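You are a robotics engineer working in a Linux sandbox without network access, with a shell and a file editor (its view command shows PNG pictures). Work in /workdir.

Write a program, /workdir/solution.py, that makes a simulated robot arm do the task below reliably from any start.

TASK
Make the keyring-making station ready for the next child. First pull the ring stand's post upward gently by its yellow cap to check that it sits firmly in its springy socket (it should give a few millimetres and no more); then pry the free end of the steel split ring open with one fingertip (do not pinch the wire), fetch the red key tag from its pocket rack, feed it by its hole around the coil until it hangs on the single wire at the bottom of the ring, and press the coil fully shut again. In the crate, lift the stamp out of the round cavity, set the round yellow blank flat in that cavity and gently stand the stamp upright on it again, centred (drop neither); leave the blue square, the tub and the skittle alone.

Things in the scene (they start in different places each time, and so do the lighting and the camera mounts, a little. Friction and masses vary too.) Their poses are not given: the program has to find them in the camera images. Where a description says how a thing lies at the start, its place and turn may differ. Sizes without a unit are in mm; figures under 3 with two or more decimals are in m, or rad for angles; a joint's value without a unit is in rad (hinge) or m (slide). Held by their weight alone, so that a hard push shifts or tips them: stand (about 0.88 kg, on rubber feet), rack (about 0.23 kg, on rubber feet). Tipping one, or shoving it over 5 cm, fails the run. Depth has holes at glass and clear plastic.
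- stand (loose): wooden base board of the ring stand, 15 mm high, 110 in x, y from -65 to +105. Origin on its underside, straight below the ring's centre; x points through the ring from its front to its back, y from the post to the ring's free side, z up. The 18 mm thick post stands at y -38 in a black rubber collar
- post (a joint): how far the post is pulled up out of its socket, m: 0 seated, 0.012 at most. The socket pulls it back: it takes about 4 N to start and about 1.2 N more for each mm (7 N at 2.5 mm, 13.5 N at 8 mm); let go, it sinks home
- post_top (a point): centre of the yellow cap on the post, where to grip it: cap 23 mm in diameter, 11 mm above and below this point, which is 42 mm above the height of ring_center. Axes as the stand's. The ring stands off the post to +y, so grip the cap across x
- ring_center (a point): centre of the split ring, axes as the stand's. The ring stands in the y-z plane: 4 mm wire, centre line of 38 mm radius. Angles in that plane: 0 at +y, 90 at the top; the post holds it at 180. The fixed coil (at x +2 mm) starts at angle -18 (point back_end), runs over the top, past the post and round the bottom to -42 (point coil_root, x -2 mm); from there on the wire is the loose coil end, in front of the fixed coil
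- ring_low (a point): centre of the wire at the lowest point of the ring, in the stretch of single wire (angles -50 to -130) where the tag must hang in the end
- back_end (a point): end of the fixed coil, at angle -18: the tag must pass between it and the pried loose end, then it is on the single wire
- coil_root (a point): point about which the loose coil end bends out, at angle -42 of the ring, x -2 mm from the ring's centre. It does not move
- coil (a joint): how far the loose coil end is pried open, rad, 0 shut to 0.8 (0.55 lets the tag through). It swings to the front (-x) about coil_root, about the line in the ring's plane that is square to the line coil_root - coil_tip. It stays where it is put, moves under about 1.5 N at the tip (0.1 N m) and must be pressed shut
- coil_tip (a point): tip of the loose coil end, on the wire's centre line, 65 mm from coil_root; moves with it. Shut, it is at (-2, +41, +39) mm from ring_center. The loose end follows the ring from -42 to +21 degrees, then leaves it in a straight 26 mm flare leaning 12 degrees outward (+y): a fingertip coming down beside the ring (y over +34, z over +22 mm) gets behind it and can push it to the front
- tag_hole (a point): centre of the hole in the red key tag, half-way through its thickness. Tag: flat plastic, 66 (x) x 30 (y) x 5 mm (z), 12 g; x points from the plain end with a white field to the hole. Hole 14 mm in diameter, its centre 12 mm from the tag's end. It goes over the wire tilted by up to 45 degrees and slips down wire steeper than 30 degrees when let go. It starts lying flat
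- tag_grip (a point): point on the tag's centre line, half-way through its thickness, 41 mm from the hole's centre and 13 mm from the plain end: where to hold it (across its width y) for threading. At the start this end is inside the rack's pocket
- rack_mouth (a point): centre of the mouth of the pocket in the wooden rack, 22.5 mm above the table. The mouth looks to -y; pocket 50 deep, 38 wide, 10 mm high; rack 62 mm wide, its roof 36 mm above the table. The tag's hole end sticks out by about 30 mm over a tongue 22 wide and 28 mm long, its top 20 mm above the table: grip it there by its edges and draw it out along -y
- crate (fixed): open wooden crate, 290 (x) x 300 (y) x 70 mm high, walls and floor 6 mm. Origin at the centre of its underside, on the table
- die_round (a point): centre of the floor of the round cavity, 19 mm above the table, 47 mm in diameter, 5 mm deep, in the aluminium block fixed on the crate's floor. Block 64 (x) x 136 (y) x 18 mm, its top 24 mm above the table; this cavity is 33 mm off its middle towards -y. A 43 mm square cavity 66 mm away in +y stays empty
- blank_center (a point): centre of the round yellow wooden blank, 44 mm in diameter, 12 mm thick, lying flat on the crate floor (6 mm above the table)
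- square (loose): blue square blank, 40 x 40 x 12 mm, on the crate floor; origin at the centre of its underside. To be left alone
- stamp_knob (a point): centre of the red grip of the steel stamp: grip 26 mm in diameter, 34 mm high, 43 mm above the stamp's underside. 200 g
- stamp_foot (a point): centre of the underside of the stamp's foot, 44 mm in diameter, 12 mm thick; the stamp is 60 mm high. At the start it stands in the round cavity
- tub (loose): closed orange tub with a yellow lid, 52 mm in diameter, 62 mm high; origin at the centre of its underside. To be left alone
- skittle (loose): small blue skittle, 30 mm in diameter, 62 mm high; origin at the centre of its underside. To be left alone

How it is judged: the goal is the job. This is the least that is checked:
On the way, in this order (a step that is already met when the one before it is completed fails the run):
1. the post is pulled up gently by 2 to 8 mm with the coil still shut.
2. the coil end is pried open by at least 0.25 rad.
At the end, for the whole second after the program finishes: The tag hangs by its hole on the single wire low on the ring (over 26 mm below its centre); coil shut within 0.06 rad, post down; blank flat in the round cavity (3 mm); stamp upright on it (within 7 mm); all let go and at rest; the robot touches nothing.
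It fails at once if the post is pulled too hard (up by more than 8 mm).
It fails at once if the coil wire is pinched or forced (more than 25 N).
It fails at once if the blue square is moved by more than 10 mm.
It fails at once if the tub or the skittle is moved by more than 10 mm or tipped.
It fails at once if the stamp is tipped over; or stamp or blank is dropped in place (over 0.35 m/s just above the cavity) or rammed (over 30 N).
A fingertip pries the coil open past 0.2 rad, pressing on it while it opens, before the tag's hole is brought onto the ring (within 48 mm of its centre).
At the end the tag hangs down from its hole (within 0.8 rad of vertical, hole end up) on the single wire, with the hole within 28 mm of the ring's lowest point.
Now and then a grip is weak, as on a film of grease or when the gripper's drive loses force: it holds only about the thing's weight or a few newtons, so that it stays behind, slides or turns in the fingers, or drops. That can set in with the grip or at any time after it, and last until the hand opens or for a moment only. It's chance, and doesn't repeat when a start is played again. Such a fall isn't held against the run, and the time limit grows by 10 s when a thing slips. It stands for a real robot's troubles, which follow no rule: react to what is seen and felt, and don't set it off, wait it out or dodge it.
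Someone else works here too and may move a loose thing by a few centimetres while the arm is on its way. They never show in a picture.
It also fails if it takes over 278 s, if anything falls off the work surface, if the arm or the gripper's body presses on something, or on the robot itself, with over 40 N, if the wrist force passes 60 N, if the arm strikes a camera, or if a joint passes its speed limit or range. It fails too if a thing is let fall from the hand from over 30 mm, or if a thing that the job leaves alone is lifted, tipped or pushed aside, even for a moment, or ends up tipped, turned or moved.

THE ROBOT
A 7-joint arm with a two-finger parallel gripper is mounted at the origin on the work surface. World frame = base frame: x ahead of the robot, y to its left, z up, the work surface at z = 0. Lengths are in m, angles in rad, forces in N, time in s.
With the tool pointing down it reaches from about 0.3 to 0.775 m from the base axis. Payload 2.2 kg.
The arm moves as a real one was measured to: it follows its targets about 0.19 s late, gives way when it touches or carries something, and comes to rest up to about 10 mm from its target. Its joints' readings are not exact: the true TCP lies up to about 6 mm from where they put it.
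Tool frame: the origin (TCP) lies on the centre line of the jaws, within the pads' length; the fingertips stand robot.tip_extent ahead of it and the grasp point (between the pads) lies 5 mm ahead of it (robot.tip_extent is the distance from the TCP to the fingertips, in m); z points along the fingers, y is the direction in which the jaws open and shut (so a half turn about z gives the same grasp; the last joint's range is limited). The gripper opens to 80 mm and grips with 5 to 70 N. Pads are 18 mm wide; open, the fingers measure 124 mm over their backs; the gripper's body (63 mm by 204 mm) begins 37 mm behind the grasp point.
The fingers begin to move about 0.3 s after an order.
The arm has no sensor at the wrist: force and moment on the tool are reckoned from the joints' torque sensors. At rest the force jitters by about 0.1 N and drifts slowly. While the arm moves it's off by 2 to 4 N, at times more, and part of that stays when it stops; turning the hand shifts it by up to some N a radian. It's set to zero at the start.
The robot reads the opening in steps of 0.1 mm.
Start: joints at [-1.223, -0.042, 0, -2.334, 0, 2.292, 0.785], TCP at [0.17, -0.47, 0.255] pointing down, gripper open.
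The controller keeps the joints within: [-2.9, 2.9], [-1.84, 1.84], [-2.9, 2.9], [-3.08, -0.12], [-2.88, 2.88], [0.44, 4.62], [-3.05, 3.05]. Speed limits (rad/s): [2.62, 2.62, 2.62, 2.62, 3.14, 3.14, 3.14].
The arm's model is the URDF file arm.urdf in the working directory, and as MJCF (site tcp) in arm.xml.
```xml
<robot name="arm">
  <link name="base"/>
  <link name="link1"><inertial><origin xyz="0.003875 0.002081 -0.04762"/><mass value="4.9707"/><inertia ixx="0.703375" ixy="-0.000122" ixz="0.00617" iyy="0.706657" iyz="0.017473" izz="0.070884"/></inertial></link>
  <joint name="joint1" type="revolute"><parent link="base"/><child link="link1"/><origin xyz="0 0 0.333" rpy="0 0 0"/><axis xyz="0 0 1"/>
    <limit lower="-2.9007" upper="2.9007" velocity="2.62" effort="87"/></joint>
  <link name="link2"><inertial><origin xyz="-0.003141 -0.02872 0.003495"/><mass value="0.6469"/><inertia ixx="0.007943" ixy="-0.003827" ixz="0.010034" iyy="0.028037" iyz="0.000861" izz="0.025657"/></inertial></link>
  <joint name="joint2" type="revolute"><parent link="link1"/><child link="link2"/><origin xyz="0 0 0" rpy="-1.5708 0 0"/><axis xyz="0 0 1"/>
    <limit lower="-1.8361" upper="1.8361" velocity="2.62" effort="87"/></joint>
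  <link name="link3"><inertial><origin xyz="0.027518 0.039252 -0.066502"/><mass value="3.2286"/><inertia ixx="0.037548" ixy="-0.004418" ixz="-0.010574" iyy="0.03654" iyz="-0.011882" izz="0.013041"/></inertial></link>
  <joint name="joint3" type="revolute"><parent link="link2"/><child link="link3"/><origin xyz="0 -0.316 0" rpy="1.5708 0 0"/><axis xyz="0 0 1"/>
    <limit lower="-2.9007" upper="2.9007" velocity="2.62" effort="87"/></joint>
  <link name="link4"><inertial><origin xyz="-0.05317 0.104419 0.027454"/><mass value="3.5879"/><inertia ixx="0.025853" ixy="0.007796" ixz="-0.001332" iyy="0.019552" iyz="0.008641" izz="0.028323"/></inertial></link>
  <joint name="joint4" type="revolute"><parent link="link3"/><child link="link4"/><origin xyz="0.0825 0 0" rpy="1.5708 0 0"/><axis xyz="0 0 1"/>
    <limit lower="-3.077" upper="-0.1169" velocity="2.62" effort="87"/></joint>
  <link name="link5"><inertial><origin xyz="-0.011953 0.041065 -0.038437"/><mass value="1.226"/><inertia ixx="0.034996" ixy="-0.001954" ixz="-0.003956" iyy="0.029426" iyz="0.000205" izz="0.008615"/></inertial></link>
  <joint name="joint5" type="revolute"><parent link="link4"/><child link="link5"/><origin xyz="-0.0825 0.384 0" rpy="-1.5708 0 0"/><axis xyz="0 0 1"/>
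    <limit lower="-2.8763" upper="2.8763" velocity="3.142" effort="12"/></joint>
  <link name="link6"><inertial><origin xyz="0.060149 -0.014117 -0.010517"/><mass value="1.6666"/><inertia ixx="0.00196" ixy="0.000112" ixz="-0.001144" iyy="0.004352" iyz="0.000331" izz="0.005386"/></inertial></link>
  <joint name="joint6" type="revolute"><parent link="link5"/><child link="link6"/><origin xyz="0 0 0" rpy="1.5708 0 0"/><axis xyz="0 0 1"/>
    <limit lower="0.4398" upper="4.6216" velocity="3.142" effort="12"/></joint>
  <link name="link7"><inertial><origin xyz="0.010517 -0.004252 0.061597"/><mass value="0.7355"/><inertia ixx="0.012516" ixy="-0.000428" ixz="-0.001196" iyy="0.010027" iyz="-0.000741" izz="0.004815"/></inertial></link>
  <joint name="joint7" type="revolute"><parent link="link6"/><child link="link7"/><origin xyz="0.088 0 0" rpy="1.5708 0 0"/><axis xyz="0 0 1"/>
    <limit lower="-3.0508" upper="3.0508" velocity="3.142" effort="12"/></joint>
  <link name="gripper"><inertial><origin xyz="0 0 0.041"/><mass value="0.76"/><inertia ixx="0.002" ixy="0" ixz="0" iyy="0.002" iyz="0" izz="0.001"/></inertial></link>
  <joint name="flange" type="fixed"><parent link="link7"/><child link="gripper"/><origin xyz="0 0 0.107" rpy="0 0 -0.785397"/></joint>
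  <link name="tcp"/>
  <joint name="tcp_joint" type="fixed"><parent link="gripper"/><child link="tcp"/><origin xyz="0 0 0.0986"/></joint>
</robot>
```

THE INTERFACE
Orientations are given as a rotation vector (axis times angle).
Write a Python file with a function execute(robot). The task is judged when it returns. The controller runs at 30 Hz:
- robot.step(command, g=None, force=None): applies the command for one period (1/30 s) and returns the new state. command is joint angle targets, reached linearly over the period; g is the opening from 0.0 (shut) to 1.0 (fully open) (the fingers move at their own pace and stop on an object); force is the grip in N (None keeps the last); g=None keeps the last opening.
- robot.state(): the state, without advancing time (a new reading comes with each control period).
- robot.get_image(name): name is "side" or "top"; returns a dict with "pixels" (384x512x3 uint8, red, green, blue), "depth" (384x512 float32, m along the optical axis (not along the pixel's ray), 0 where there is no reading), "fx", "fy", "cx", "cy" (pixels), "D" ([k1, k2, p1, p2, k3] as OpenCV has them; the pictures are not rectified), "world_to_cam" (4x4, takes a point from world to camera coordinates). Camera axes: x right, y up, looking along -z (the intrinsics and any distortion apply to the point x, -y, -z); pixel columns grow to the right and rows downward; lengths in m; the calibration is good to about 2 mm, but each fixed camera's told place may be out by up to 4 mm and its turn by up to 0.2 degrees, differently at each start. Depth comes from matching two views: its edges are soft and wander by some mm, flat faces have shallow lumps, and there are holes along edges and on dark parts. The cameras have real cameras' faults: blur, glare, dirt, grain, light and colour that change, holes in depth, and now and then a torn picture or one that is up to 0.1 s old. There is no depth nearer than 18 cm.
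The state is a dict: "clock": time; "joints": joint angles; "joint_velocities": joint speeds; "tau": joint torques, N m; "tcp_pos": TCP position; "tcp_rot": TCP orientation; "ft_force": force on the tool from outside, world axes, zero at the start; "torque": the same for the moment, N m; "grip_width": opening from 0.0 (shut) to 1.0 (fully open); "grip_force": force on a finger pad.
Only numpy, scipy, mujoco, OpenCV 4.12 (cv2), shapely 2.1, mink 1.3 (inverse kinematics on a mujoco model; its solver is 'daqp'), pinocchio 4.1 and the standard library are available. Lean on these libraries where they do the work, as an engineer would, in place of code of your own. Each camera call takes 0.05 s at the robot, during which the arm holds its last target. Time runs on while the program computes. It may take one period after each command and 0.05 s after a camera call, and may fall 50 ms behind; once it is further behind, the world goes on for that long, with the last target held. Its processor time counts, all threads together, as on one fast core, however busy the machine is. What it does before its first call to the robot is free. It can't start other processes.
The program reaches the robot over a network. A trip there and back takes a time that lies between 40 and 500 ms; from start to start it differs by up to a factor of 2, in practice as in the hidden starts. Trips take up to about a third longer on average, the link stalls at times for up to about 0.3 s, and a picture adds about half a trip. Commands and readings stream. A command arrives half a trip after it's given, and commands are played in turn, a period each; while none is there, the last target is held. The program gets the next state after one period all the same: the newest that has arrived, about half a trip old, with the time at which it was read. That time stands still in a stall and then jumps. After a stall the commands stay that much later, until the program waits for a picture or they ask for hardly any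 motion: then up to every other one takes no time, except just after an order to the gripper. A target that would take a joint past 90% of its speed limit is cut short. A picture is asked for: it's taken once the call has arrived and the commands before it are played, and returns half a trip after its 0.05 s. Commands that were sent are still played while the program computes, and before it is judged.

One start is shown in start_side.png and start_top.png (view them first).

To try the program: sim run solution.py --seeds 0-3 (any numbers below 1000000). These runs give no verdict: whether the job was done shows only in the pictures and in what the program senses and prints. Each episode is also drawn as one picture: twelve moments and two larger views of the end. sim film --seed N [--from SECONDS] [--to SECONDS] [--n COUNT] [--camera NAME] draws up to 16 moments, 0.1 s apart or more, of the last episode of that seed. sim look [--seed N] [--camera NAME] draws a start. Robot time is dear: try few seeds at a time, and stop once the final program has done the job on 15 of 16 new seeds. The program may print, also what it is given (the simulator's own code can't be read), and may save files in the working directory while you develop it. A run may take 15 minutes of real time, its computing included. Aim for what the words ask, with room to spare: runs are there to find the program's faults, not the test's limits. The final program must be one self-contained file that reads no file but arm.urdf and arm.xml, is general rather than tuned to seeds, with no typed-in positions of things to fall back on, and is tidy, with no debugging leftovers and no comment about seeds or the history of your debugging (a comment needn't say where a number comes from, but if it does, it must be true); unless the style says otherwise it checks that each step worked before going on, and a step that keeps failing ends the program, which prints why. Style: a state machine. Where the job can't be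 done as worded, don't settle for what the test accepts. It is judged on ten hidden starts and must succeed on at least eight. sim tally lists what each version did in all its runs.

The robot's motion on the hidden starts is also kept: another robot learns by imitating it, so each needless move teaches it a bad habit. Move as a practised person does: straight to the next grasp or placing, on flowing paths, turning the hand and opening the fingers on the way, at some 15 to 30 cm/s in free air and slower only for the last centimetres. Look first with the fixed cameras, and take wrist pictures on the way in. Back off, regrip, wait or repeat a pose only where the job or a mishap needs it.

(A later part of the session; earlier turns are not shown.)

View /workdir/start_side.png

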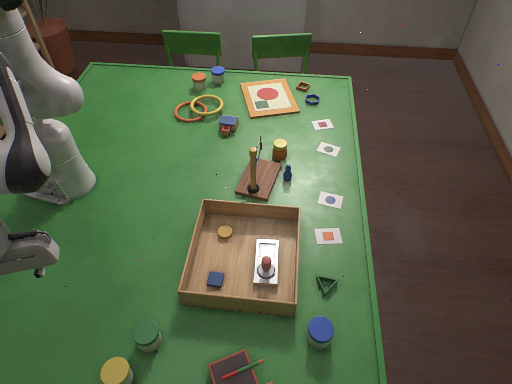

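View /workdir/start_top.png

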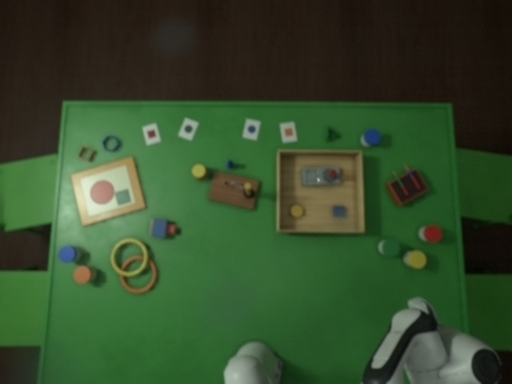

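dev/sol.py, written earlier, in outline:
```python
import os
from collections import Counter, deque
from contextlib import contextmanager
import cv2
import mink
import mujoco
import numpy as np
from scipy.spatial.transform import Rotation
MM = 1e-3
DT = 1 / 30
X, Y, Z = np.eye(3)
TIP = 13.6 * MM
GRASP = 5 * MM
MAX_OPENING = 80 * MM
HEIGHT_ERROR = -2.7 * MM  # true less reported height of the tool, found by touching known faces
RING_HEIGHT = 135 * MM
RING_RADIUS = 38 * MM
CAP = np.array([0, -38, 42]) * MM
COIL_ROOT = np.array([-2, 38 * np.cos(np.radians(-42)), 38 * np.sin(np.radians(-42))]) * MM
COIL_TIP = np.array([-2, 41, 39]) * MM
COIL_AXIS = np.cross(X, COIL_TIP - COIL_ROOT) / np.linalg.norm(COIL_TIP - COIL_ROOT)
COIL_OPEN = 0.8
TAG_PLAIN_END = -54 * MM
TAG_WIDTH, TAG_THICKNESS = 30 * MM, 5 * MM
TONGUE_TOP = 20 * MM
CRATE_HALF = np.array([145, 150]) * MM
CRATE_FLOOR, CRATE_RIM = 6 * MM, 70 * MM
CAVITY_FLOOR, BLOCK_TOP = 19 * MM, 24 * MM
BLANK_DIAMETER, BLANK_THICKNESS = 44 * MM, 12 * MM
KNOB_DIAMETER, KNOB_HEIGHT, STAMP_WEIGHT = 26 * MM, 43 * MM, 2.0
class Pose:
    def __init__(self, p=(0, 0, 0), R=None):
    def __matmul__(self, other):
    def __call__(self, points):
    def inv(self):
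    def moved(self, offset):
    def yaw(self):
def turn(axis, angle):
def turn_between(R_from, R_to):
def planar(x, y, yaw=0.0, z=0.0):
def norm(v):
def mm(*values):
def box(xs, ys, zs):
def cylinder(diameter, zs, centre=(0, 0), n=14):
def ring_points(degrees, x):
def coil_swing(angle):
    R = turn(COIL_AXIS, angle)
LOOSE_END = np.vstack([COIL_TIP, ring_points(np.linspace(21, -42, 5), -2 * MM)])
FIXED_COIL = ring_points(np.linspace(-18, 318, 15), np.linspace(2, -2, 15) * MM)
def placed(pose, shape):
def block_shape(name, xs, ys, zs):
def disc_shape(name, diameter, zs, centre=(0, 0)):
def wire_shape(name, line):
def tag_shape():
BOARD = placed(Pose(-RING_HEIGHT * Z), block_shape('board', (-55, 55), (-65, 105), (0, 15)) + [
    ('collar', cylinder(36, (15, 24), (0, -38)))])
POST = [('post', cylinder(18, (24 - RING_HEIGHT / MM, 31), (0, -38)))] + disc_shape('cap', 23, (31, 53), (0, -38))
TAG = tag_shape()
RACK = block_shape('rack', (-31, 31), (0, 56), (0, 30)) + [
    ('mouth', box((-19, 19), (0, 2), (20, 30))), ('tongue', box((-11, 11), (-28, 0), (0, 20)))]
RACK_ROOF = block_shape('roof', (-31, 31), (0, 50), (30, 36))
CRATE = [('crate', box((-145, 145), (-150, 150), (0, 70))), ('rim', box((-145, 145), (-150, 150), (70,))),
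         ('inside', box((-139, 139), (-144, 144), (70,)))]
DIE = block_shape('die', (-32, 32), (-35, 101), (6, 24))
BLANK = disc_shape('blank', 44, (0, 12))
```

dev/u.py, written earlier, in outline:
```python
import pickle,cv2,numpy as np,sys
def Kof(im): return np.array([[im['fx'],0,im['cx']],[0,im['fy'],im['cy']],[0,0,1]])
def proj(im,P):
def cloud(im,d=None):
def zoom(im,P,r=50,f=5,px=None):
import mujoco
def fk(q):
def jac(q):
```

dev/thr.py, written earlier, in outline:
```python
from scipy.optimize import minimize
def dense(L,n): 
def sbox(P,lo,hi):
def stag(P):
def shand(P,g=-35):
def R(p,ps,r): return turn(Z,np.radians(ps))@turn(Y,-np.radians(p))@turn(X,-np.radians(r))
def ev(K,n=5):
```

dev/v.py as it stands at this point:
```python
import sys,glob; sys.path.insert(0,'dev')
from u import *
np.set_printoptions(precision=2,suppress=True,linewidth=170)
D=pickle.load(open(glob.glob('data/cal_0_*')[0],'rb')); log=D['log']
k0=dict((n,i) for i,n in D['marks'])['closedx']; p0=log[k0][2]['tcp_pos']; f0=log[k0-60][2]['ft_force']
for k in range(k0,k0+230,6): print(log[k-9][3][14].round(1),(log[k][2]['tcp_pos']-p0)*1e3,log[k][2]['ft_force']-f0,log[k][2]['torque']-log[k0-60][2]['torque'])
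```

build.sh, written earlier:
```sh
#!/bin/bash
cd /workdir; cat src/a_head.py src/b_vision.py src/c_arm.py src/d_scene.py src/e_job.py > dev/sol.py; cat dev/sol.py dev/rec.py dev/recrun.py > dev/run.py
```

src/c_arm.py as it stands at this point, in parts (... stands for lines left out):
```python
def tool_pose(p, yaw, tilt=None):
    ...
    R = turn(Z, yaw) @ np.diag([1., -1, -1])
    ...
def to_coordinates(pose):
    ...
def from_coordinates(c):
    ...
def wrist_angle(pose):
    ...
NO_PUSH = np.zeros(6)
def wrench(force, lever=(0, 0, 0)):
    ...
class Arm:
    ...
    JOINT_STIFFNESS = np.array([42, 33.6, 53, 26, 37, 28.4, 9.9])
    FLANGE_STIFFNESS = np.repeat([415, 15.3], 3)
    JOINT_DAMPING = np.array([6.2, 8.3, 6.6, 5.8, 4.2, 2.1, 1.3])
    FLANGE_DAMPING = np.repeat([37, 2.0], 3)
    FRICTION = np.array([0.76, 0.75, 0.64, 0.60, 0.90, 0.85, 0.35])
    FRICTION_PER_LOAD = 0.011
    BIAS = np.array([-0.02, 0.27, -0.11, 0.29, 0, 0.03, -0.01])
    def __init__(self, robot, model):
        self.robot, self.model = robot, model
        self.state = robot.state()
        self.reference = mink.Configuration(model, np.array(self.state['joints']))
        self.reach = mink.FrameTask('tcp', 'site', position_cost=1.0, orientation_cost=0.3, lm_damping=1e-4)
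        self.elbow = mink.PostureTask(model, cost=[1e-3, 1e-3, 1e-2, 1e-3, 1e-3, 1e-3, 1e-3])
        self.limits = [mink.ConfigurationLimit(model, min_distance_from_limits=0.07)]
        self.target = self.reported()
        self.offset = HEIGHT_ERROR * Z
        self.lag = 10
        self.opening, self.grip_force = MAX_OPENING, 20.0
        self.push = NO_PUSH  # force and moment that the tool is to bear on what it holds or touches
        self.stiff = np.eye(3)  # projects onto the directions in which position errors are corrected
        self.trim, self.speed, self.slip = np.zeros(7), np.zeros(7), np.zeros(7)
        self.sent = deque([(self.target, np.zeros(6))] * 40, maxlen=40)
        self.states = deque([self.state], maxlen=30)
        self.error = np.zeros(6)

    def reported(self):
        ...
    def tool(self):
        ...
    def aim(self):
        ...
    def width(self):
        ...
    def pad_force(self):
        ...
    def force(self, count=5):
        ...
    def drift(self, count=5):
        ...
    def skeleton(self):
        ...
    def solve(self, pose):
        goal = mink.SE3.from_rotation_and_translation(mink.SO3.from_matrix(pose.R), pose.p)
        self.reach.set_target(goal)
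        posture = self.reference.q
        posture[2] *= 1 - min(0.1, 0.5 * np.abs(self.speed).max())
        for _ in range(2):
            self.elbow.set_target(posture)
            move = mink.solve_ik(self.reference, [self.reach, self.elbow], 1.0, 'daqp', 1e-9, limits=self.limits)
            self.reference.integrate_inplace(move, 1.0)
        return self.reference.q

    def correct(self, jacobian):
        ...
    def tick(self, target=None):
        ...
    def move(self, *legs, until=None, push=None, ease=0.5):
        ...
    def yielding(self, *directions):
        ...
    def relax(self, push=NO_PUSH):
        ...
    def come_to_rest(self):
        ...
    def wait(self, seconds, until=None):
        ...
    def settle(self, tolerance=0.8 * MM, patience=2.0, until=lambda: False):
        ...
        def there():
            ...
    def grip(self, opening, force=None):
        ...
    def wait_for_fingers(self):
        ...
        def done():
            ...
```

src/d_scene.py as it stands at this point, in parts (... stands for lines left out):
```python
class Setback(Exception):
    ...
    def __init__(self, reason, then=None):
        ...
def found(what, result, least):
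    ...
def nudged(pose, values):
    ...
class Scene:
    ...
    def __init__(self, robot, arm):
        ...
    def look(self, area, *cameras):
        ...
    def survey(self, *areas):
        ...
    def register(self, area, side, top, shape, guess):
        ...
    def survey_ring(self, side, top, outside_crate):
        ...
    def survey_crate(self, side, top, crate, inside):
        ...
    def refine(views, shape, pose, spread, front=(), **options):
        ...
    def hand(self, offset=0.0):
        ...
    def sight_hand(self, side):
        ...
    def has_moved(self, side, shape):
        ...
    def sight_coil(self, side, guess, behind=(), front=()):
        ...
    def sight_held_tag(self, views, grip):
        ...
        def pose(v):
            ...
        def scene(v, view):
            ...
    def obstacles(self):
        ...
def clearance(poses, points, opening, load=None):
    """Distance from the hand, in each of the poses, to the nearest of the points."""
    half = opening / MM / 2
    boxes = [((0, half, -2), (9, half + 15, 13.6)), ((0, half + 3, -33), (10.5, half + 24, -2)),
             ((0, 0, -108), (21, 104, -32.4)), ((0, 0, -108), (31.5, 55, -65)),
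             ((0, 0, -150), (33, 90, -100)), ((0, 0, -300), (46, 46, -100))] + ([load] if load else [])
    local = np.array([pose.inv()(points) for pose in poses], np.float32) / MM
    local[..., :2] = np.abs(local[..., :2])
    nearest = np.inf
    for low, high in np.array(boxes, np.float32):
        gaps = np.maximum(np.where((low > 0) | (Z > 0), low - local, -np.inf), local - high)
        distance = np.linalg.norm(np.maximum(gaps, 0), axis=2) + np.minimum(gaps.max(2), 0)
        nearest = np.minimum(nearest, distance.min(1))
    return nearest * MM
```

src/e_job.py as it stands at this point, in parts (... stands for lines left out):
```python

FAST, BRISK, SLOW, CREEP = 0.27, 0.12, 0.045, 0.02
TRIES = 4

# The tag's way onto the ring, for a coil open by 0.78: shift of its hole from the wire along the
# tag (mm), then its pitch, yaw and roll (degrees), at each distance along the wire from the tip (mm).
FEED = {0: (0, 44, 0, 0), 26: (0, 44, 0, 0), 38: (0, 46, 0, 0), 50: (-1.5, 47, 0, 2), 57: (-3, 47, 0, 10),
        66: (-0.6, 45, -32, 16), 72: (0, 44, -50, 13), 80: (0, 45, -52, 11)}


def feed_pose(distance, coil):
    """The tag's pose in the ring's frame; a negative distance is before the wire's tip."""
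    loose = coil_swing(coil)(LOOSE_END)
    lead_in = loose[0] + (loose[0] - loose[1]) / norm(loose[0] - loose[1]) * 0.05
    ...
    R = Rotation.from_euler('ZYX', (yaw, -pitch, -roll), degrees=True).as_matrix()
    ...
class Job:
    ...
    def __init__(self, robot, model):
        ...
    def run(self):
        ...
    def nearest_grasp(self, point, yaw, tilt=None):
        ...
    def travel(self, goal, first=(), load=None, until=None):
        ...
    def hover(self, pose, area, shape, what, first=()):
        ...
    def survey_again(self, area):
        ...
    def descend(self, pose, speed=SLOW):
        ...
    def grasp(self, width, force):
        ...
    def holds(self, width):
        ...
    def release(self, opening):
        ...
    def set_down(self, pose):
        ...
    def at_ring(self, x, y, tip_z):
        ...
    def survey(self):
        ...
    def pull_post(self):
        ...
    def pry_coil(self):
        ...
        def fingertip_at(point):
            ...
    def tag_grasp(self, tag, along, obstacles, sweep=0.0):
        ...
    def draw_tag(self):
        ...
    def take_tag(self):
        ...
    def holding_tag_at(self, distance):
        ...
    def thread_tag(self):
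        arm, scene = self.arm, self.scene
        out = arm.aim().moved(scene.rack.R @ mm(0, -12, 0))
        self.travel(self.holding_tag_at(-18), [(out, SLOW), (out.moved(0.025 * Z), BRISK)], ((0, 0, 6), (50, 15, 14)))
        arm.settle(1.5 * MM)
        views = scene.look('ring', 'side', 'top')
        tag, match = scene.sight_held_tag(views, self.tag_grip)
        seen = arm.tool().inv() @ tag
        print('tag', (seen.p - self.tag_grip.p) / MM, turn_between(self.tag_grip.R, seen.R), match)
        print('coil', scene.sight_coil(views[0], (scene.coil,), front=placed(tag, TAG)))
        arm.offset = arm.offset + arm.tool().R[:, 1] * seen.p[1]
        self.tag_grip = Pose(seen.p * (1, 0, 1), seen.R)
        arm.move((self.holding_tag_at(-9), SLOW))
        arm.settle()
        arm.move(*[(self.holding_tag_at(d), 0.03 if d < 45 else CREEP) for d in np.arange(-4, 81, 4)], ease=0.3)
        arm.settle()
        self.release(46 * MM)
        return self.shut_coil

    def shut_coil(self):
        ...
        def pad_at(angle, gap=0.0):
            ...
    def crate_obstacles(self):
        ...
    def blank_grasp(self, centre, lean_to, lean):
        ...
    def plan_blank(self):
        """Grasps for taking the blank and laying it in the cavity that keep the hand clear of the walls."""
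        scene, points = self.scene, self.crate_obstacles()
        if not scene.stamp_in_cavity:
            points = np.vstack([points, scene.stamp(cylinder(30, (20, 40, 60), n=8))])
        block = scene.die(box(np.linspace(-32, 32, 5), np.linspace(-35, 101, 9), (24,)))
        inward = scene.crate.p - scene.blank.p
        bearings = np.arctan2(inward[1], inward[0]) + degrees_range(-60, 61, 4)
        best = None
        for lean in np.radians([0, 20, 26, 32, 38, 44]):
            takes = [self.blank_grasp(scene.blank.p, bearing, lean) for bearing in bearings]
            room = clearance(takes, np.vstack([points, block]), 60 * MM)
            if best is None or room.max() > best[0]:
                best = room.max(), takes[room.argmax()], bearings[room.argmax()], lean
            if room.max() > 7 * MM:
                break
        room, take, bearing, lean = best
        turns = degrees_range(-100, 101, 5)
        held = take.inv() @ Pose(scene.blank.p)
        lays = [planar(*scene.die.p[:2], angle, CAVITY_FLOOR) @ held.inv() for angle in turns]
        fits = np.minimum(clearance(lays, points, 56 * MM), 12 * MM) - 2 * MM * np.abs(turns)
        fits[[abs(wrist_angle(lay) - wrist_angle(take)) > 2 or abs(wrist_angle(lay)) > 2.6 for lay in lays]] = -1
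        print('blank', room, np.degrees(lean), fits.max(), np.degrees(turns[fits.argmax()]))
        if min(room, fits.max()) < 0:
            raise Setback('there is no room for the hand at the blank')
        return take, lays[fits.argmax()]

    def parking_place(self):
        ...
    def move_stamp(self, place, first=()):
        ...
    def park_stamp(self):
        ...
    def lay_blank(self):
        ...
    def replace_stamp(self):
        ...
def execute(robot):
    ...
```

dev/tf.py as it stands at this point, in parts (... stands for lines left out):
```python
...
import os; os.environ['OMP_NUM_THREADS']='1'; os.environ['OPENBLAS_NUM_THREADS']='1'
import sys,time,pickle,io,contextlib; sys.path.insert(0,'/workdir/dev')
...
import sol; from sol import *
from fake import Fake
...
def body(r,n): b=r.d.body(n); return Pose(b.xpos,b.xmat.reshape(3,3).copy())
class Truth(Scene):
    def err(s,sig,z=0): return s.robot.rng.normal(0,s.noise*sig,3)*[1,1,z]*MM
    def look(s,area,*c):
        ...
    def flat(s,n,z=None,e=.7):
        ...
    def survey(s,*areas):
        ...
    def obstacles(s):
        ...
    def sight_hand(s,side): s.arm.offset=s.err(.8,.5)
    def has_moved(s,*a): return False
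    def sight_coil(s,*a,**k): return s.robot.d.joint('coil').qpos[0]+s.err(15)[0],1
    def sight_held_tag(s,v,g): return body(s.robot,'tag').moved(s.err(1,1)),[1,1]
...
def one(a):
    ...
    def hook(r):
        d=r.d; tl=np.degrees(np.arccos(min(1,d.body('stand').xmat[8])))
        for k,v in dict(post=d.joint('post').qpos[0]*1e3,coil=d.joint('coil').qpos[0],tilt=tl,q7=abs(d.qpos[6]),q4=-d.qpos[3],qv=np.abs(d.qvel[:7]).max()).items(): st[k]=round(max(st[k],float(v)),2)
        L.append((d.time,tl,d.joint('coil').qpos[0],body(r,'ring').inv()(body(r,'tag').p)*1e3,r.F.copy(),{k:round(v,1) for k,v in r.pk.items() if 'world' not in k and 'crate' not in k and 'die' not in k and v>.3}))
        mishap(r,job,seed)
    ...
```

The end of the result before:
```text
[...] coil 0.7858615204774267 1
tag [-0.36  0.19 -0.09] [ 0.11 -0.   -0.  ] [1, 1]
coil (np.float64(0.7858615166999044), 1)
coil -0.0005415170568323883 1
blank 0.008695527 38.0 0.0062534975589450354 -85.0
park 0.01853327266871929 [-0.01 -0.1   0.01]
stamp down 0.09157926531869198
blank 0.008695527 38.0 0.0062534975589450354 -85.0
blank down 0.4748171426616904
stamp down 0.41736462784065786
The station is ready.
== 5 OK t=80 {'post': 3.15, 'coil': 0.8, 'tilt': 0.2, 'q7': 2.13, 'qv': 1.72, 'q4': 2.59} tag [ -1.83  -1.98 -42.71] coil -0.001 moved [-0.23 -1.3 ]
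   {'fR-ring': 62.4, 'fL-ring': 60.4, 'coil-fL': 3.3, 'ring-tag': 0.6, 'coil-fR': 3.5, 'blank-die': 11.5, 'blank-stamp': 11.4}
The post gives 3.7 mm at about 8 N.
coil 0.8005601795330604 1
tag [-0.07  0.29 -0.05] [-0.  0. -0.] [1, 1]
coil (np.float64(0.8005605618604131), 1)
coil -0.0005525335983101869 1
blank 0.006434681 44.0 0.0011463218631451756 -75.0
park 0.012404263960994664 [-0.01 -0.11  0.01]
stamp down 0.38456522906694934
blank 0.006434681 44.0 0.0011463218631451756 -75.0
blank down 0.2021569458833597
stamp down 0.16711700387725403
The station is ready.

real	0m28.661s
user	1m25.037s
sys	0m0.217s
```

```bash
cd /workdir; python - <<'E'
s=open('src/c_arm.py').read()
s=s.replace("cost=[1e-3, 1e-3, 1e-2, 1e-3, 1e-3, 1e-3, 1e-3]","cost=2e-3")
s=s.replace("posture[2] *= 1 - min(0.1, 0.5 * np.abs(self.speed).max())","posture[[2, 4]] *= 1 - min(0.02, 0.05 * np.abs(self.speed).max())")
open('src/c_arm.py','w').write(s)
s=open('src/d_scene.py').read()
s=s.replace("((0, 0, -108), (21, 104, -32.4)), ((0, 0, -108), (31.5, 55, -65))","((0, 0, -65), (18.5, 101.5, -32.4)), ((0, 0, -108), (21, 104, -65)), ((0, 0, -108), (26, 55, -60))")
open('src/d_scene.py','w').write(s)
s=open('src/e_job.py').read()
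s=s.replace("room.max() > 7 * MM","room.max() > 6 * MM").replace("[0, 20, 26, 32, 38, 44]","[0, 20, 26, 30, 34, 38, 42, 46]").replace("12 * MM) - 2 * MM * np.abs(turns)","10 * MM) - 2 * MM * np.abs(turns)")
open('src/e_job.py','w').write(s)
s=open('dev/tf.py').read()
s=s.replace("q4=0)","q4=0,q3=0,q5=0,q6=0)").replace("q4=-d.qpos[3]","q3=abs(d.qpos[2]),q5=abs(d.qpos[4]),q6=d.qpos[5],q4=-d.qpos[3]")
open('dev/tf.py','w').write(s)
E
python dev/tf.py 0 6 1.5 v | grep -v -E "^(coil|park|stamp|tag|The st)"; python dev/tf.py 6 18 2
```

```text
== 0 OK t=81 {'post': 3.22, 'coil': 0.78, 'tilt': 0.33, 'q7': 1.29, 'qv': 2.15, 'q4': 2.65, 'q3': 1.01, 'q5': 1.95, 'q6': 3.61} tag [ -1.82   2.08 -42.83] coil -0.001 moved [ 0.23 -3.06]
   {'fL-ring': 60.3, 'fR-ring': 62.8, 'coil-fL': 1.9, 'fL-rack': 2.2, 'coil-tag': 1.1, 'ring-tag': 1.3, 'coil-fR': 3.7, 'blank-die': 15.9, 'blank-stamp': 11.4}
The post gives 3.8 mm at about 8 N.
blank 0.0066486667 42.0 0.006683874197693356 95.0
blank 0.0066486667 42.0 0.006683874197693356 95.0
blank down 5.313690889045174
spiral False [-3.51 -0.27  2.75]
== 1 FAIL ['blank', 'stamp'] t=93 {'post': 3.25, 'coil': 0.77, 'tilt': 1.02, 'q7': 1.55, 'qv': 35.49, 'q4': 2.54, 'q3': 2.79, 'q5': 2.82, 'q6': 3.07} tag [ -2.08  -1.58 -42.67] coil -0.000 moved [ 2.35 -3.91]
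   {'fR-ring': 63.8, 'fL-ring': 60.8, 'coil-fL': 2.1, 'ring-tag': 2.7, 'coil-fR': 3.8, 'crate-gripper': 2060.1}
The post gives 4.0 mm at about 8 N.
blank 0.008577937 38.0 0.008429203449687686 -45.0
blank 0.008577937 38.0 0.008429203449687686 -45.0
blank down -0.02341164936386919
80 s, replace_stamp: the stamp is not between the fingers
82 s, replace_stamp: a finger met something on the way down
89 s, replace_stamp: the stamp is not between the fingers
91 s, replace_stamp: a finger met something on the way down
Giving up: replace_stamp has failed 4 times.
== 2 OK t=80 {'post': 2.74, 'coil': 0.78, 'tilt': 0.36, 'q7': 2.02, 'qv': 1.37, 'q4': 2.65, 'q3': 0.45, 'q5': 2.08, 'q6': 2.87} tag [ -3.44   0.27 -42.58] coil -0.001 moved [ 0.75 -2.74]
   {'fR-ring': 63.0, 'fL-ring': 75.5, 'coil-fL': 2.2, 'ring-tag': 0.3, 'coil-fR': 3.6, 'blank-die': 21.4, 'blank-stamp': 10.4}
The post gives 4.0 mm at about 8 N.
blank 0.0067011015 38.0 0.006509341272493923 -100.0
blank 0.0067011015 38.0 0.006509341272493923 -100.0
blank down 4.979106941414589
spiral True [-0.94  1.51  0.31]
== 3 OK t=82 {'post': 2.36, 'coil': 0.77, 'tilt': 1.29, 'q7': 1.18, 'qv': 5.01, 'q4': 2.6, 'q3': 0.47, 'q5': 2.72, 'q6': 3.21} tag [ -1.35   1.96 -42.77] coil -0.000 moved [ 1.01 -2.91]
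   {'fR-ring': 63.0, 'fL-ring': 60.3, 'coil-fL': 1.9, 'ring-tag': 2.4, 'coil-fR': 3.5, 'blank-die': 10.5, 'blank-stamp': 10.4}
The post gives 6.0 mm at about 8 N.
blank 0.0080684805 34.0 0.008784506648117519 -29.999999999999996
blank 0.0080684805 34.0 0.008784506648117519 -29.999999999999996
blank down 0.6040663593751896
== 4 FAIL ['blank', 'stamp'] t=80 {'post': 3.15, 'coil': 0.78, 'tilt': 0.12, 'q7': 2.61, 'qv': 35.03, 'q4': 2.66, 'q3': 2.77, 'q5': 2.8, 'q6': 3.02} tag [ -2.28  -3.28 -42.71] coil -0.001 moved [-0.07  0.21]
   {'fR-ring': 62.9, 'fL-ring': 60.5, 'coil-fL': 1.9, 'ring-tag': 0.5, 'coil-fR': 3.5, 'crate-gripper': 285.3}
The post gives 3.5 mm at about 8 N.
blank 0.007393539 29.999999999999996 0.009127335150485418 25.0
blank 0.007393539 29.999999999999996 0.009127335150485418 25.0
blank down -0.9063639740767848
70 s, replace_stamp: the stamp is not between the fingers
72 s, replace_stamp: a finger met something on the way down
77 s, replace_stamp: the stamp is not between the fingers
79 s, replace_stamp: a finger met something on the way down
Giving up: replace_stamp has failed 4 times.
== 5 OK t=82 {'post': 3.35, 'coil': 0.8, 'tilt': 0.46, 'q7': 2.06, 'qv': 1.77, 'q4': 2.59, 'q3': 0.56, 'q5': 2.22, 'q6': 3.07} tag [  1.18  -1.48 -42.41] coil 0.004 moved [ 1.25 -1.55]
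   {'fR-ring': 63.5, 'fL-ring': 60.4, 'coil-fL': 4.1, 'ring-tag': 0.6, 'coil-fR': 2.6, 'blank-die': 10.1, 'blank-stamp': 9.6}
The post gives 3.7 mm at about 8 N.
blank 0.008987401 42.0 0.004513143541500512 -75.0
blank 0.008987401 42.0 0.004513143541500512 -75.0
blank down 3.9182336549179047
spiral True [ 0.19 -2.08  2.07]
== 6 OK t=79 {'post': 3.05, 'coil': 0.79, 'tilt': 0.29, 'q7': 1.26, 'qv': 2.3, 'q4': 2.65, 'q3': 1.01, 'q5': 1.96, 'q6': 3.61} tag [ -1.79  -1.49 -42.72] coil -0.001 moved [-1.   -2.72]
   {'fL-ring': 61.4, 'fR-ring': 62.4, 'coil-fL': 1.9, 'ring-tag': 1.3, 'coil-fR': 4.4, 'blank-die': 11.2, 'blank-stamp': 11.1}
== 7 FAIL ['coil', 'blank', 'stamp'] t=84 {'post': 3.17, 'coil': 0.8, 'tilt': 6.81, 'q7': 1.21, 'qv': 21.15, 'q4': 2.55, 'q3': 0.61, 'q5': 2.1, 'q6': 3.06} tag [ -2.02   4.83 -42.49] coil 0.073 moved [ 3.53 -2.03]
   {'fL-ring': 60.8, 'fR-ring': 62.2, 'coil-fL': 2.0, 'coil-tag': 23.7, 'ring-tag': 21.0, 'coil-fR': 2.6, 'gripper-stamp': 0.0}
The post gives 3.3 mm at about 8 N.
coil 0.7849116215177784 1
tag [ 4.1  -2.72 -1.26] [-0.  0. -0.] [1, 1]
coil (np.float64(0.8105733461803997), 1)
coil 0.0810367091469349 1
blank 0.0069326083 38.0 0.008603736374887119 -40.0
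park 0.020477903539442323 [0.01 0.11 0.01]
stamp down 0.520402271334916
blank 0.0069326083 38.0 0.008603736374887119 -40.0
blank down 0.8261366748170546
stamp down -6.522970280074272
The station is ready.
== 8 OK t=87 {'post': 2.88, 'coil': 0.8, 'tilt': 6.79, 'q7': 2.46, 'qv': 1.3, 'q4': 2.65, 'q3': 0.41, 'q5': 2.03, 'q6': 2.86} tag [ -2.76   4.48 -42.43] coil 0.035 moved [4.99 0.35]
   {'fR-ring': 62.9, 'fL-ring': 60.7, 'coil-fL': 2.0, 'coil-tag': 22.2, 'ring-tag': 11.3, 'coil-fR': 2.1, 'blank-die': 9.9, 'blank-stamp': 9.8}
== 9 FAIL ['blank', 'stamp'] t=88 {'post': 3.14, 'coil': 0.78, 'tilt': 2.08, 'q7': 1.17, 'qv': 4.96, 'q4': 2.61, 'q3': 0.44, 'q5': 2.68, 'q6': 3.21} tag [ -2.8    2.41 -42.81] coil -0.000 moved [-1.05 -0.15]
   {'fL-ring': 61.5, 'fR-ring': 61.8, 'coil-fL': 1.8, 'fR-rack': 2.3, 'coil-tag': 7.7, 'ring-tag': 3.0, 'coil-fR': 4.6, 'blank-die': 14.5, 'blank-stamp': 14.4}
The post gives 3.5 mm at about 8 N.
coil 0.7287315114458871 1
tag [ 0.69 -0.34  0.91] [-0. -0. -0.] [1, 1]
coil (np.float64(0.7569099213880116), 1)
coil 0.013750788927717838 1
blank 0.0063681826 34.0 0.008952802225285984 -29.999999999999996
park 0.017481188558508047 [-0.01  0.02  0.01]
stamp down 0.05393546945801908
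blank 0.0063681826 34.0 0.008952802225285984 -29.999999999999996
blank down 4.830152165220363
spiral False [-6.44  2.84  4.34]
stamp down 5.194677607925705
The station is ready.
== 10 FAIL ['blank', 'stamp'] t=87 {'post': 3.37, 'coil': 0.77, 'tilt': 0.97, 'q7': 2.53, 'qv': 35.26, 'q4': 2.66, 'q3': 2.8, 'q5': 2.84, 'q6': 3.02} tag [ -1.37   2.22 -42.73] coil -0.001 moved [ 2.69 -0.13]
   {'fR-ring': 63.6, 'fL-ring': 59.9, 'coil-fL': 2.0, 'fR-rack': 5.5, 'coil-tag': 0.6, 'ring-tag': 0.2, 'coil-fR': 4.5, 'blank-die': 31.6}
The post gives 3.5 mm at about 8 N.
coil 0.7957235124610945 1
tag [ 1.73 -0.8   1.88] [ 0.1 -0.  -0. ] [1, 1]
coil (np.float64(0.7602709627256591), 1)
coil 0.043943546008469905 1
blank 0.0070251646 29.999999999999996 0.008952802225285984 29.999999999999996
park 0.01745324843687228 [ 0.01 -0.09  0.01]
stamp down 0.2116693790897295
blank 0.0070251646 29.999999999999996 0.008952802225285984 29.999999999999996
blank down 5.432616292447234
spiral True [-16.05   1.27  -0.03]
71 s, replace_stamp: a finger met something on the way down
75 s, replace_stamp: a finger met something on the way down
80 s, replace_stamp: the stamp is not between the fingers
86 s, replace_stamp: the stamp is not between the fingers
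Giving up: replace_stamp has failed 4 times.
== 11 FAIL ['blank', 'stamp'] t=90 {'post': 2.44, 'coil': 0.74, 'tilt': 1.16, 'q7': 2.06, 'qv': 1.79, 'q4': 2.59, 'q3': 0.62, 'q5': 2.23, 'q6': 3.07} tag [ -2.2   -2.07 -42.86] coil -0.000 moved [-0.4 -2.6]
   {'fR-ring': 62.6, 'fL-ring': 60.2, 'coil-fL': 5.8, 'coil-fR': 3.8, 'ring-tag': 0.4, 'blank-die': 14.0, 'blank-stamp': 13.9}
The post gives 5.0 mm at about 8 N.
coil 0.5503439121410398 1
17 s, pry_coil: the coil is not open far enough
coil 0.7020140007995019 1
tag [-6.75  2.02  0.96] [-0.  0.  0.] [1, 1]
coil (np.float64(0.7418517785638571), 1)
coil 0.02813746378260857 1
blank 0.008809669 42.0 0.0012502714323108823 -75.0
park 0.016215847805142403 [-0.   -0.11  0.01]
stamp down 0.8414136460107787
blank 0.008809669 42.0 0.0012502714323108823 -75.0
blank down 5.000166451074935
spiral False [-6.26  2.69  4.34]
stamp down 4.83958032969993
The station is ready.
== 12 FAIL ['tag'] t=79 {'post': 2.71, 'coil': 0.8, 'tilt': 8.89, 'q7': 1.27, 'qv': 2.57, 'q4': 2.64, 'q3': 1.16, 'q5': 1.91, 'q6': 3.57} tag [ -42.29   93.71 -117.4 ] coil -0.000 moved [ 0.92 -2.11]
   {'fL-ring': 60.7, 'fR-ring': 61.6, 'coil-fL': 2.0, 'coil-tag': 23.1, 'coil-fR': 2.9, 'blank-die': 22.0, 'blank-stamp': 9.9}
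The post gives 3.7 mm at about 8 N.
coil 0.8116876506637856 1
tag [ 0.56 -3.24  1.03] [-0. -0. -0.] [1, 1]
coil (np.float64(0.8501913224559831), 1)
coil -0.03582958910143824 1
blank 0.006326714 46.0 0.006858407122892788 90.0
park 0.01603521965444088 [ 0.07 -0.11  0.01]
stamp down 0.20084800150572957
blank 0.006326714 46.0 0.006858407122892788 90.0
blank down 1.7539646284285975
stamp down 0.42112549938021215
The station is ready.
== 13 FAIL ['blank', 'stamp'] t=79 {'post': 3.35, 'coil': 0.8, 'tilt': 1.57, 'q7': 1.21, 'qv': 12.07, 'q4': 2.55, 'q3': 0.6, 'q5': 2.14, 'q6': 3.06} tag [ -1.56  -2.36 -42.71] coil -0.000 moved [-0.42  0.09]
   {'fR-ring': 62.5, 'fL-ring': 60.6, 'coil-fL': 2.4, 'ring-tag': 2.7, 'coil-fR': 4.0, 'blank-die': 6.9}
The post gives 3.6 mm at about 8 N.
coil 0.7815070911642918 1
tag [ 2.48 -1.92  0.43] [ 0. -0. -0.] [1, 1]
coil (np.float64(0.7686353788807675), 1)
coil 2.192554659564234e-05 1
blank 0.0067680795 38.0 0.008603736374887119 -40.0
park 0.017129481436515347 [0.01 0.1  0.01]
stamp down 0.7999472399233473
blank 0.0067680795 38.0 0.008603736374887119 -40.0
blank down 2.2955524348155163
stamp down -6.434286447377508
The station is ready.
== 14 OK t=87 {'post': 3.26, 'coil': 0.78, 'tilt': 0.38, 'q7': 2.05, 'qv': 1.36, 'q4': 2.65, 'q3': 0.41, 'q5': 2.04, 'q6': 2.87} tag [ -1.54   2.17 -42.79] coil 0.018 moved [ 0.68 -0.65]
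   {'fR-ring': 62.5, 'fL-ring': 60.4, 'coil-fL': 2.0, 'coil-tag': 2.6, 'ring-tag': 1.1, 'coil-fR': 2.5, 'blank-die': 12.6, 'blank-stamp': 11.6}
== 15 OK t=78 {'post': 3.25, 'coil': 0.76, 'tilt': 1.27, 'q7': 1.18, 'qv': 4.67, 'q4': 2.6, 'q3': 0.43, 'q5': 2.7, 'q6': 3.2} tag [ -0.77  -2.05 -42.68] coil -0.000 moved [-1.53 -2.69]
   {'fL-ring': 78.4, 'fR-ring': 62.1, 'coil-fL': 1.8, 'coil-tag': 7.8, 'ring-tag': 2.5, 'coil-fR': 4.3, 'blank-die': 10.5, 'blank-stamp': 10.4}
== 16 FAIL ['blank', 'stamp'] t=81 {'post': 3.34, 'coil': 0.77, 'tilt': 1.19, 'q7': 2.53, 'qv': 13.06, 'q4': 2.66, 'q3': 0.37, 'q5': 2.8, 'q6': 3.02} tag [ -3.39   0.16 -42.61] coil -0.000 moved [ 2.41 -1.24]
   {'fR-ring': 63.1, 'fL-ring': 60.1, 'coil-fL': 2.0, 'fR-rack': 0.7, 'ring-tag': 1.0, 'coil-fR': 4.0, 'blank-die': 43.6, 'gripper-stamp': 499.6}
The post gives 3.8 mm at about 8 N.
coil 0.7810298753232708 1
tag [-4.14  3.03  2.65] [ 0.11  0.   -0.01] [1, 1]
coil (np.float64(0.7573678784991783), 1)
coil 0.05719427663767254 1
blank 0.007028943 29.999999999999996 0.009127335150485418 25.0
park 0.016029499111390545 [ 0.01 -0.09  0.01]
stamp down -0.05076408773910246
blank 0.007028943 29.999999999999996 0.009127335150485418 25.0
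blank down 2.1376291544706882
70 s, replace_stamp: a finger met something on the way down
73 s, replace_stamp: a finger met something on the way down
76 s, replace_stamp: a finger met something on the way down
79 s, replace_stamp: a finger met something on the way down
Giving up: replace_stamp has failed 4 times.
== 17 OK t=77 {'post': 3.24, 'coil': 0.77, 'tilt': 0.6, 'q7': 2.04, 'qv': 1.79, 'q4': 2.59, 'q3': 0.56, 'q5': 2.21, 'q6': 3.07} tag [ -2.28   3.84 -42.57] coil -0.000 moved [-0.08 -0.63]
   {'fR-ring': 63.1, 'fL-ring': 60.8, 'coil-fL': 1.9, 'fR-rack': 4.6, 'coil-tag': 2.1, 'ring-tag': 0.7, 'coil-fR': 5.4, 'blank-die': 10.0, 'blank-stamp': 9.9}
```

```bash
cd /workdir; cat > dev/ik.py <<'E'
import sys; sys.path.insert(0,'dev')
from sol import *
from u import fk,jac
np.set_printoptions(precision=2,suppress=True,linewidth=200)
def ik(P,q,post,W,n=60,step=.3):
    q=q.copy()
    for i in range(n):
        p,R=fk(q); e=np.r_[P.p-p,.3*turn_between(R,P.R)]; J=jac(q); J[3:]*=.3
        d=np.linalg.solve(J.T@J+np.diag(W**2)+1e-6*np.eye(7),J.T@e+W**2*(post-q)); q+=d/max(1,np.abs(d).max()/step)
    return q
grip=Pose(mm(-35,0,10.6),tool_pose((0,0,0),np.pi).R)
for x,y,a in((.53,.11,0),(.53,.17,-.3),(.53,.08,.3),(.58,.14,-.25),(.59,.14,.18),(.64,.08,-.25),(.64,.08,.3),(.64,.18,-.3)):
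  S=planar(x,y,a,RING_HEIGHT); P=lambda d:S@feed_pose(d,.78)@grip.inv()
  for w5 in(1,3):
    q0=np.array([np.arctan2(y,x),0,0,-2.6,0,3.3,wrist_angle(P(-18))]); W=np.array([.3,.3,1,.3,w5,.3,.3])*2e-3
    q=ik(P(-18),q0,q0,W); Q=[q]
    for d in np.arange(-17,81,1.): Q.append(ik(P(d),Q[-1],Q[-1],np.ones(7)*2e-3,3))
    Q=np.array(Q); print((x,y,a),w5,Q[0],Q[-1],'rad/mm',np.abs(np.diff(Q,axis=0)).max().round(3),'min q4',Q[:,3].min().round(2),'smin',min(np.linalg.svd(jac(q)*np.r_[1,1,1,.3,.3,.3][:,None])[1][-1] for q in Q).round(3))
E
python dev/ik.py
```

```text
(0.53, 0.11, 0) 1 [ 0.74  0.28 -0.15 -2.79  0.61  3.83 -2.37] [ 0.63  0.99 -0.   -1.52  2.24  4.24 -3.25] rad/mm 0.2 min q4 -2.79 smin 0.052
(0.53, 0.11, 0) 3 [ 1.52  0.45 -1.03 -2.84  0.11  3.73 -1.8 ] [ 1.72  1.22 -1.16 -2.2   0.52  2.49 -1.07] rad/mm 0.109 min q4 -2.84 smin 0.071
(0.53, 0.17, -0.3) 1 [ 1.95  0.76 -1.21 -2.62  0.25  3.23 -1.35] [ 1.57  1.21 -1.12 -1.85  0.39  2.07 -0.73] rad/mm 0.099 min q4 -2.62 smin 0.116
(0.53, 0.17, -0.3) 3 [ 1.95  0.75 -1.25 -2.63  0.03  3.23 -1.17] [ 1.53  1.13 -1.06 -1.86  0.27  2.09 -0.65] rad/mm 0.096 min q4 -2.63 smin 0.125
(0.53, 0.08, 0.3) 1 [ 0.09  0.23  0.04 -2.91 -0.16  3.91 -2.37] [ 0.55  0.79  0.1  -1.98  1.81  4.05 -3.03] rad/mm 0.151 min q4 -2.91 smin 0.071
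(0.53, 0.08, 0.3) 3 [-0.1   0.23  0.25 -2.92 -0.11  3.91 -2.44] [ 0.39  0.81  0.27 -1.99  1.71  4.14 -3.  ] rad/mm 0.134 min q4 -2.92 smin 0.08
(0.58, 0.14, -0.25) 1 [ 0.59  0.49  0.16 -2.29  1.39  3.84 -2.92] [ 0.27  1.48  0.79 -0.78  1.64  4.84 -3.31] rad/mm 0.3 min q4 -2.29 smin 0.004
(0.58, 0.14, -0.25) 3 [ 1.69  0.71 -1.15 -2.57  0.04  3.35 -1.35] [ 1.43  1.18 -1.07 -1.8   0.29  2.16 -0.75] rad/mm 0.096 min q4 -2.57 smin 0.119
(0.59, 0.14, 0.18) 1 [ 0.52  0.32 -0.1  -2.68  0.25  3.76 -2.36] [ 0.64  1.07 -0.02 -1.32  2.2   4.2  -3.45] rad/mm 0.256 min q4 -2.68 smin 0.038
(0.59, 0.14, 0.18) 3 [ 0.8   0.35 -0.41 -2.68  0.09  3.75 -2.18] [ 1.69  1.42 -1.21 -2.05  0.81  2.49 -1.38] rad/mm 0.149 min q4 -2.68 smin 0.058
(0.64, 0.08, -0.25) 1 [ 1.28  0.62 -0.88 -2.45  0.37  3.43 -1.85] [ 1.31  1.38 -1.18 -1.67  0.51  2.15 -0.96] rad/mm 0.106 min q4 -2.45 smin 0.084
(0.64, 0.08, -0.25) 3 [ 1.34  0.66 -1.   -2.47  0.04  3.43 -1.54] [ 1.25  1.25 -1.08 -1.68  0.32  2.2  -0.86] rad/mm 0.097 min q4 -2.47 smin 0.107
(0.64, 0.08, 0.3) 1 [-0.04  0.37  0.12 -2.59 -0.23  3.71 -2.36] [ 0.52  1.02 -0.02 -1.42  2.04  4.04 -3.49] rad/mm 0.27 min q4 -2.59 smin 0.038
(0.64, 0.08, 0.3) 3 [-0.27  0.38  0.39 -2.59 -0.07  3.7  -2.54] [ 0.38  1.02  0.19 -1.44  1.86  4.14 -3.42] rad/mm 0.168 min q4 -2.59 smin 0.059
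(0.64, 0.18, -0.3) 1 [ 1.55  0.8  -1.05 -2.3   0.1   3.18 -1.34] [ 1.21  1.3  -1.04 -1.37  0.29  1.92 -0.7 ] rad/mm 0.096 min q4 -2.3 smin 0.09
(0.64, 0.18, -0.3) 3 [ 1.54  0.79 -1.06 -2.3   0.01  3.18 -1.27] [ 1.2   1.27 -1.01 -1.37  0.25  1.93 -0.68] rad/mm 0.095 min q4 -2.3 smin 0.089
```

```bash
cd /workdir; python - <<'E'
s=open('src/e_job.py').read()
s=s.replace("66: (-0.6, 45, -32, 16), 72: (0, 44, -50, 13), 80: (0, 45, -52, 11)}","66: (-0.6, 43, -22, 14), 76: (0, 40, -36, 12)}").replace("np.arange(-4, 81, 4)","np.arange(-4, 77, 4)")
open('src/e_job.py','w').write(s)
E
dev/build.sh; cat > dev/v.py <<'E'
exec(open('dev/ik.py').read().split("for x,y,a")[0])
import thr
e=[]
for d in range(40,77,2):
    T=feed_pose(d,.78); L=(thr.line-T.p*1e3)@T.R; F=(thr.fixed-T.p*1e3)@T.R; e.append((d,thr.stag(L).min()-2,thr.stag(F).min()-2))
print(np.array(e).T)
C=((.53,.11,0),(.53,.17,-.3),(.53,.08,.3),(.58,.14,-.25),(.59,.14,.18),(.64,.08,-.25),(.64,.08,.3),(.64,.18,-.3))
for q3,q5,q6 in((-1.3,0,3.3),(-1,0,3.3),(-.7,0,3.3),(0,.5,3.6),(0,2,2.9),(.6,2,2.9),(-.6,-2,2.9),(-1.2,-1.5,3)):
 for w3 in (1,10):
  o=[]
  for x,y,a in C:
    S=planar(x,y,a,RING_HEIGHT); P=lambda d:S@feed_pose(d,.78)@grip.inv()
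    q0=np.array([np.arctan2(y,x)-q3,.5,q3,-2.5,q5,q6,wrist_angle(P(-18))-q5*(1 if q6<3.1 else 0)*-1]); W=np.array([.3,.3,10,.3,.3,.3,.3])*2e-3
    q=ik(P(-18),q0,q0,W); Q=[q]
    for d in np.arange(-16,77,2.): Q.append(ik(P(d),Q[-1],Q[-1],np.r_[1,1,w3,1,1,1,1]*1e-3,4))
    Q=np.array(Q); o.append((np.abs(np.diff(Q,axis=0)).max()/2,np.abs(np.diff(Q[:38],axis=0)).sum(),np.abs(np.diff(Q,axis=0)).sum(),Q[:,3].min(),np.abs(Q[:,4]).max(),np.abs((Q[:,6]+np.pi)%(2*np.pi)-np.pi).max(),Q[:,1].max()))
  o=np.array(o); print(q3,q5,w3,'rate',o[:,0],'travel to gap',o[:,1].max().round(1),'all',o[:,2].mean().round(1),o[:,2].max().round(1),'q4',o[:,3].min().round(2),'q5,q7,q2',o[:,4:].max(0))
E
python dev/v.py
```

```text
[[40.  42.  44.  46.  48.  50.  52.  54.  56.  58.  60.  62.  64.  66.  68.  70.  72.  74.  76. ]
 [ 4.6  4.4  4.2  3.9  3.6  3.3  2.9  2.6  2.2  2.1  2.6  3.   3.4  3.7  2.9  2.9  2.9  2.8  2.8]
 [10.6  9.4  8.2  7.1  5.9  4.7  3.6  2.4  1.9  1.7  0.7  0.4  2.5  5.3  7.5  9.6 11.7 13.8 15.9]]
-1.3 0 1 rate [0.1 0.1 0.1 0.1 0.1 0.1 0.1 0.1] travel to gap 1.7 all 3.6 4.3 q4 -2.83 q5,q7,q2 [1.  1.4 1.2]
-1.3 0 10 rate [0.1 0.1 0.1 0.1 0.2 0.2 0.2 0.1] travel to gap 3.2 all 6.1 8.9 q4 -2.83 q5,q7,q2 [2.5 2.  1.6]
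-1 0 1 rate [0.1 0.1 0.1 0.1 0.1 0.1 0.1 0.1] travel to gap 3.4 all 4.3 6.2 q4 -2.87 q5,q7,q2 [1.2 2.2 1.4]
-1 0 10 rate [0.1 0.1 0.1 0.1 0.1 0.1 0.1 0.1] travel to gap 3.7 all 4.6 6.6 q4 -2.87 q5,q7,q2 [1.7 2.5 1.2]
-0.7 0 1 rate [0.1 0.2 0.1 0.2 0.1 0.1 0.1 0.1] travel to gap 4.4 all 5.6 7.8 q4 -2.9 q5,q7,q2 [1.4 2.7 1.5]
-0.7 0 10 rate [0.4 0.2 0.3 0.3 0.2 0.2 0.2 0.1] travel to gap 5.5 all 7.2 9.4 q4 -2.9 q5,q7,q2 [3.1 3.  1.3]
0 0.5 1 rate [0.1 0.1 0.1 0.1 0.2 0.1 0.1 0.3] travel to gap 2.1 all 5.9 6.9 q4 -2.91 q5,q7,q2 [2.3 3.1 1.6]
0 0.5 10 rate [0.1 0.1 0.1 0.1 0.1 0.1 0.1 0.3] travel to gap 2.0 all 5.3 6.2 q4 -2.91 q5,q7,q2 [2.4 3.1 1.6]
0 2 1 rate [0.1 0.1 0.1 0.1 0.1 0.1 0.1 0.1] travel to gap 1.9 all 4.0 6.8 q4 -2.58 q5,q7,q2 [5.4 1.2 1.3]
0 2 10 rate [0.1 0.1 0.1 0.1 0.1 0.1 0.1 0.1] travel to gap 1.9 all 3.6 4.6 q4 -2.58 q5,q7,q2 [5.5 1.2 0.8]
0.6 2 1 rate [0.1 0.1 0.1 0.1 0.1 0.1 0.1 0. ] travel to gap 2.1 all 3.5 4.5 q4 -2.58 q5,q7,q2 [5.2 0.9 0.9]
0.6 2 10 rate [0.1 0.1 0.1 0.1 0.1 0.1 0.1 0. ] travel to gap 2.0 all 3.3 4.0 q4 -2.58 q5,q7,q2 [5.1 0.9 0.9]
-0.6 -2 1 rate [0.1 0.1 0.1 0.1 0.1 0.1 0.1 0.1] travel to gap 2.2 all 4.9 6.6 q4 -2.58 q5,q7,q2 [3.8 1.7 1.4]
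-0.6 -2 10 rate [0.1 0.1 0.1 0.1 0.1 0.1 0.2 0.1] travel to gap 2.2 all 4.7 6.3 q4 -2.58 q5,q7,q2 [3.8 1.6 0.9]
-1.2 -1.5 1 rate [0.1 0.1 0.1 0.1 0.1 0.1 0.1 0.1] travel to gap 3.0 all 4.8 7.0 q4 -2.59 q5,q7,q2 [4.  2.3 1.5]
-1.2 -1.5 10 rate [0.1 0.1 0.2 0.2 0.1 0.1 0.1 0.1] travel to gap 4.7 all 6.1 8.1 q4 -2.59 q5,q7,q2 [5.2 3.1 1.4]
```

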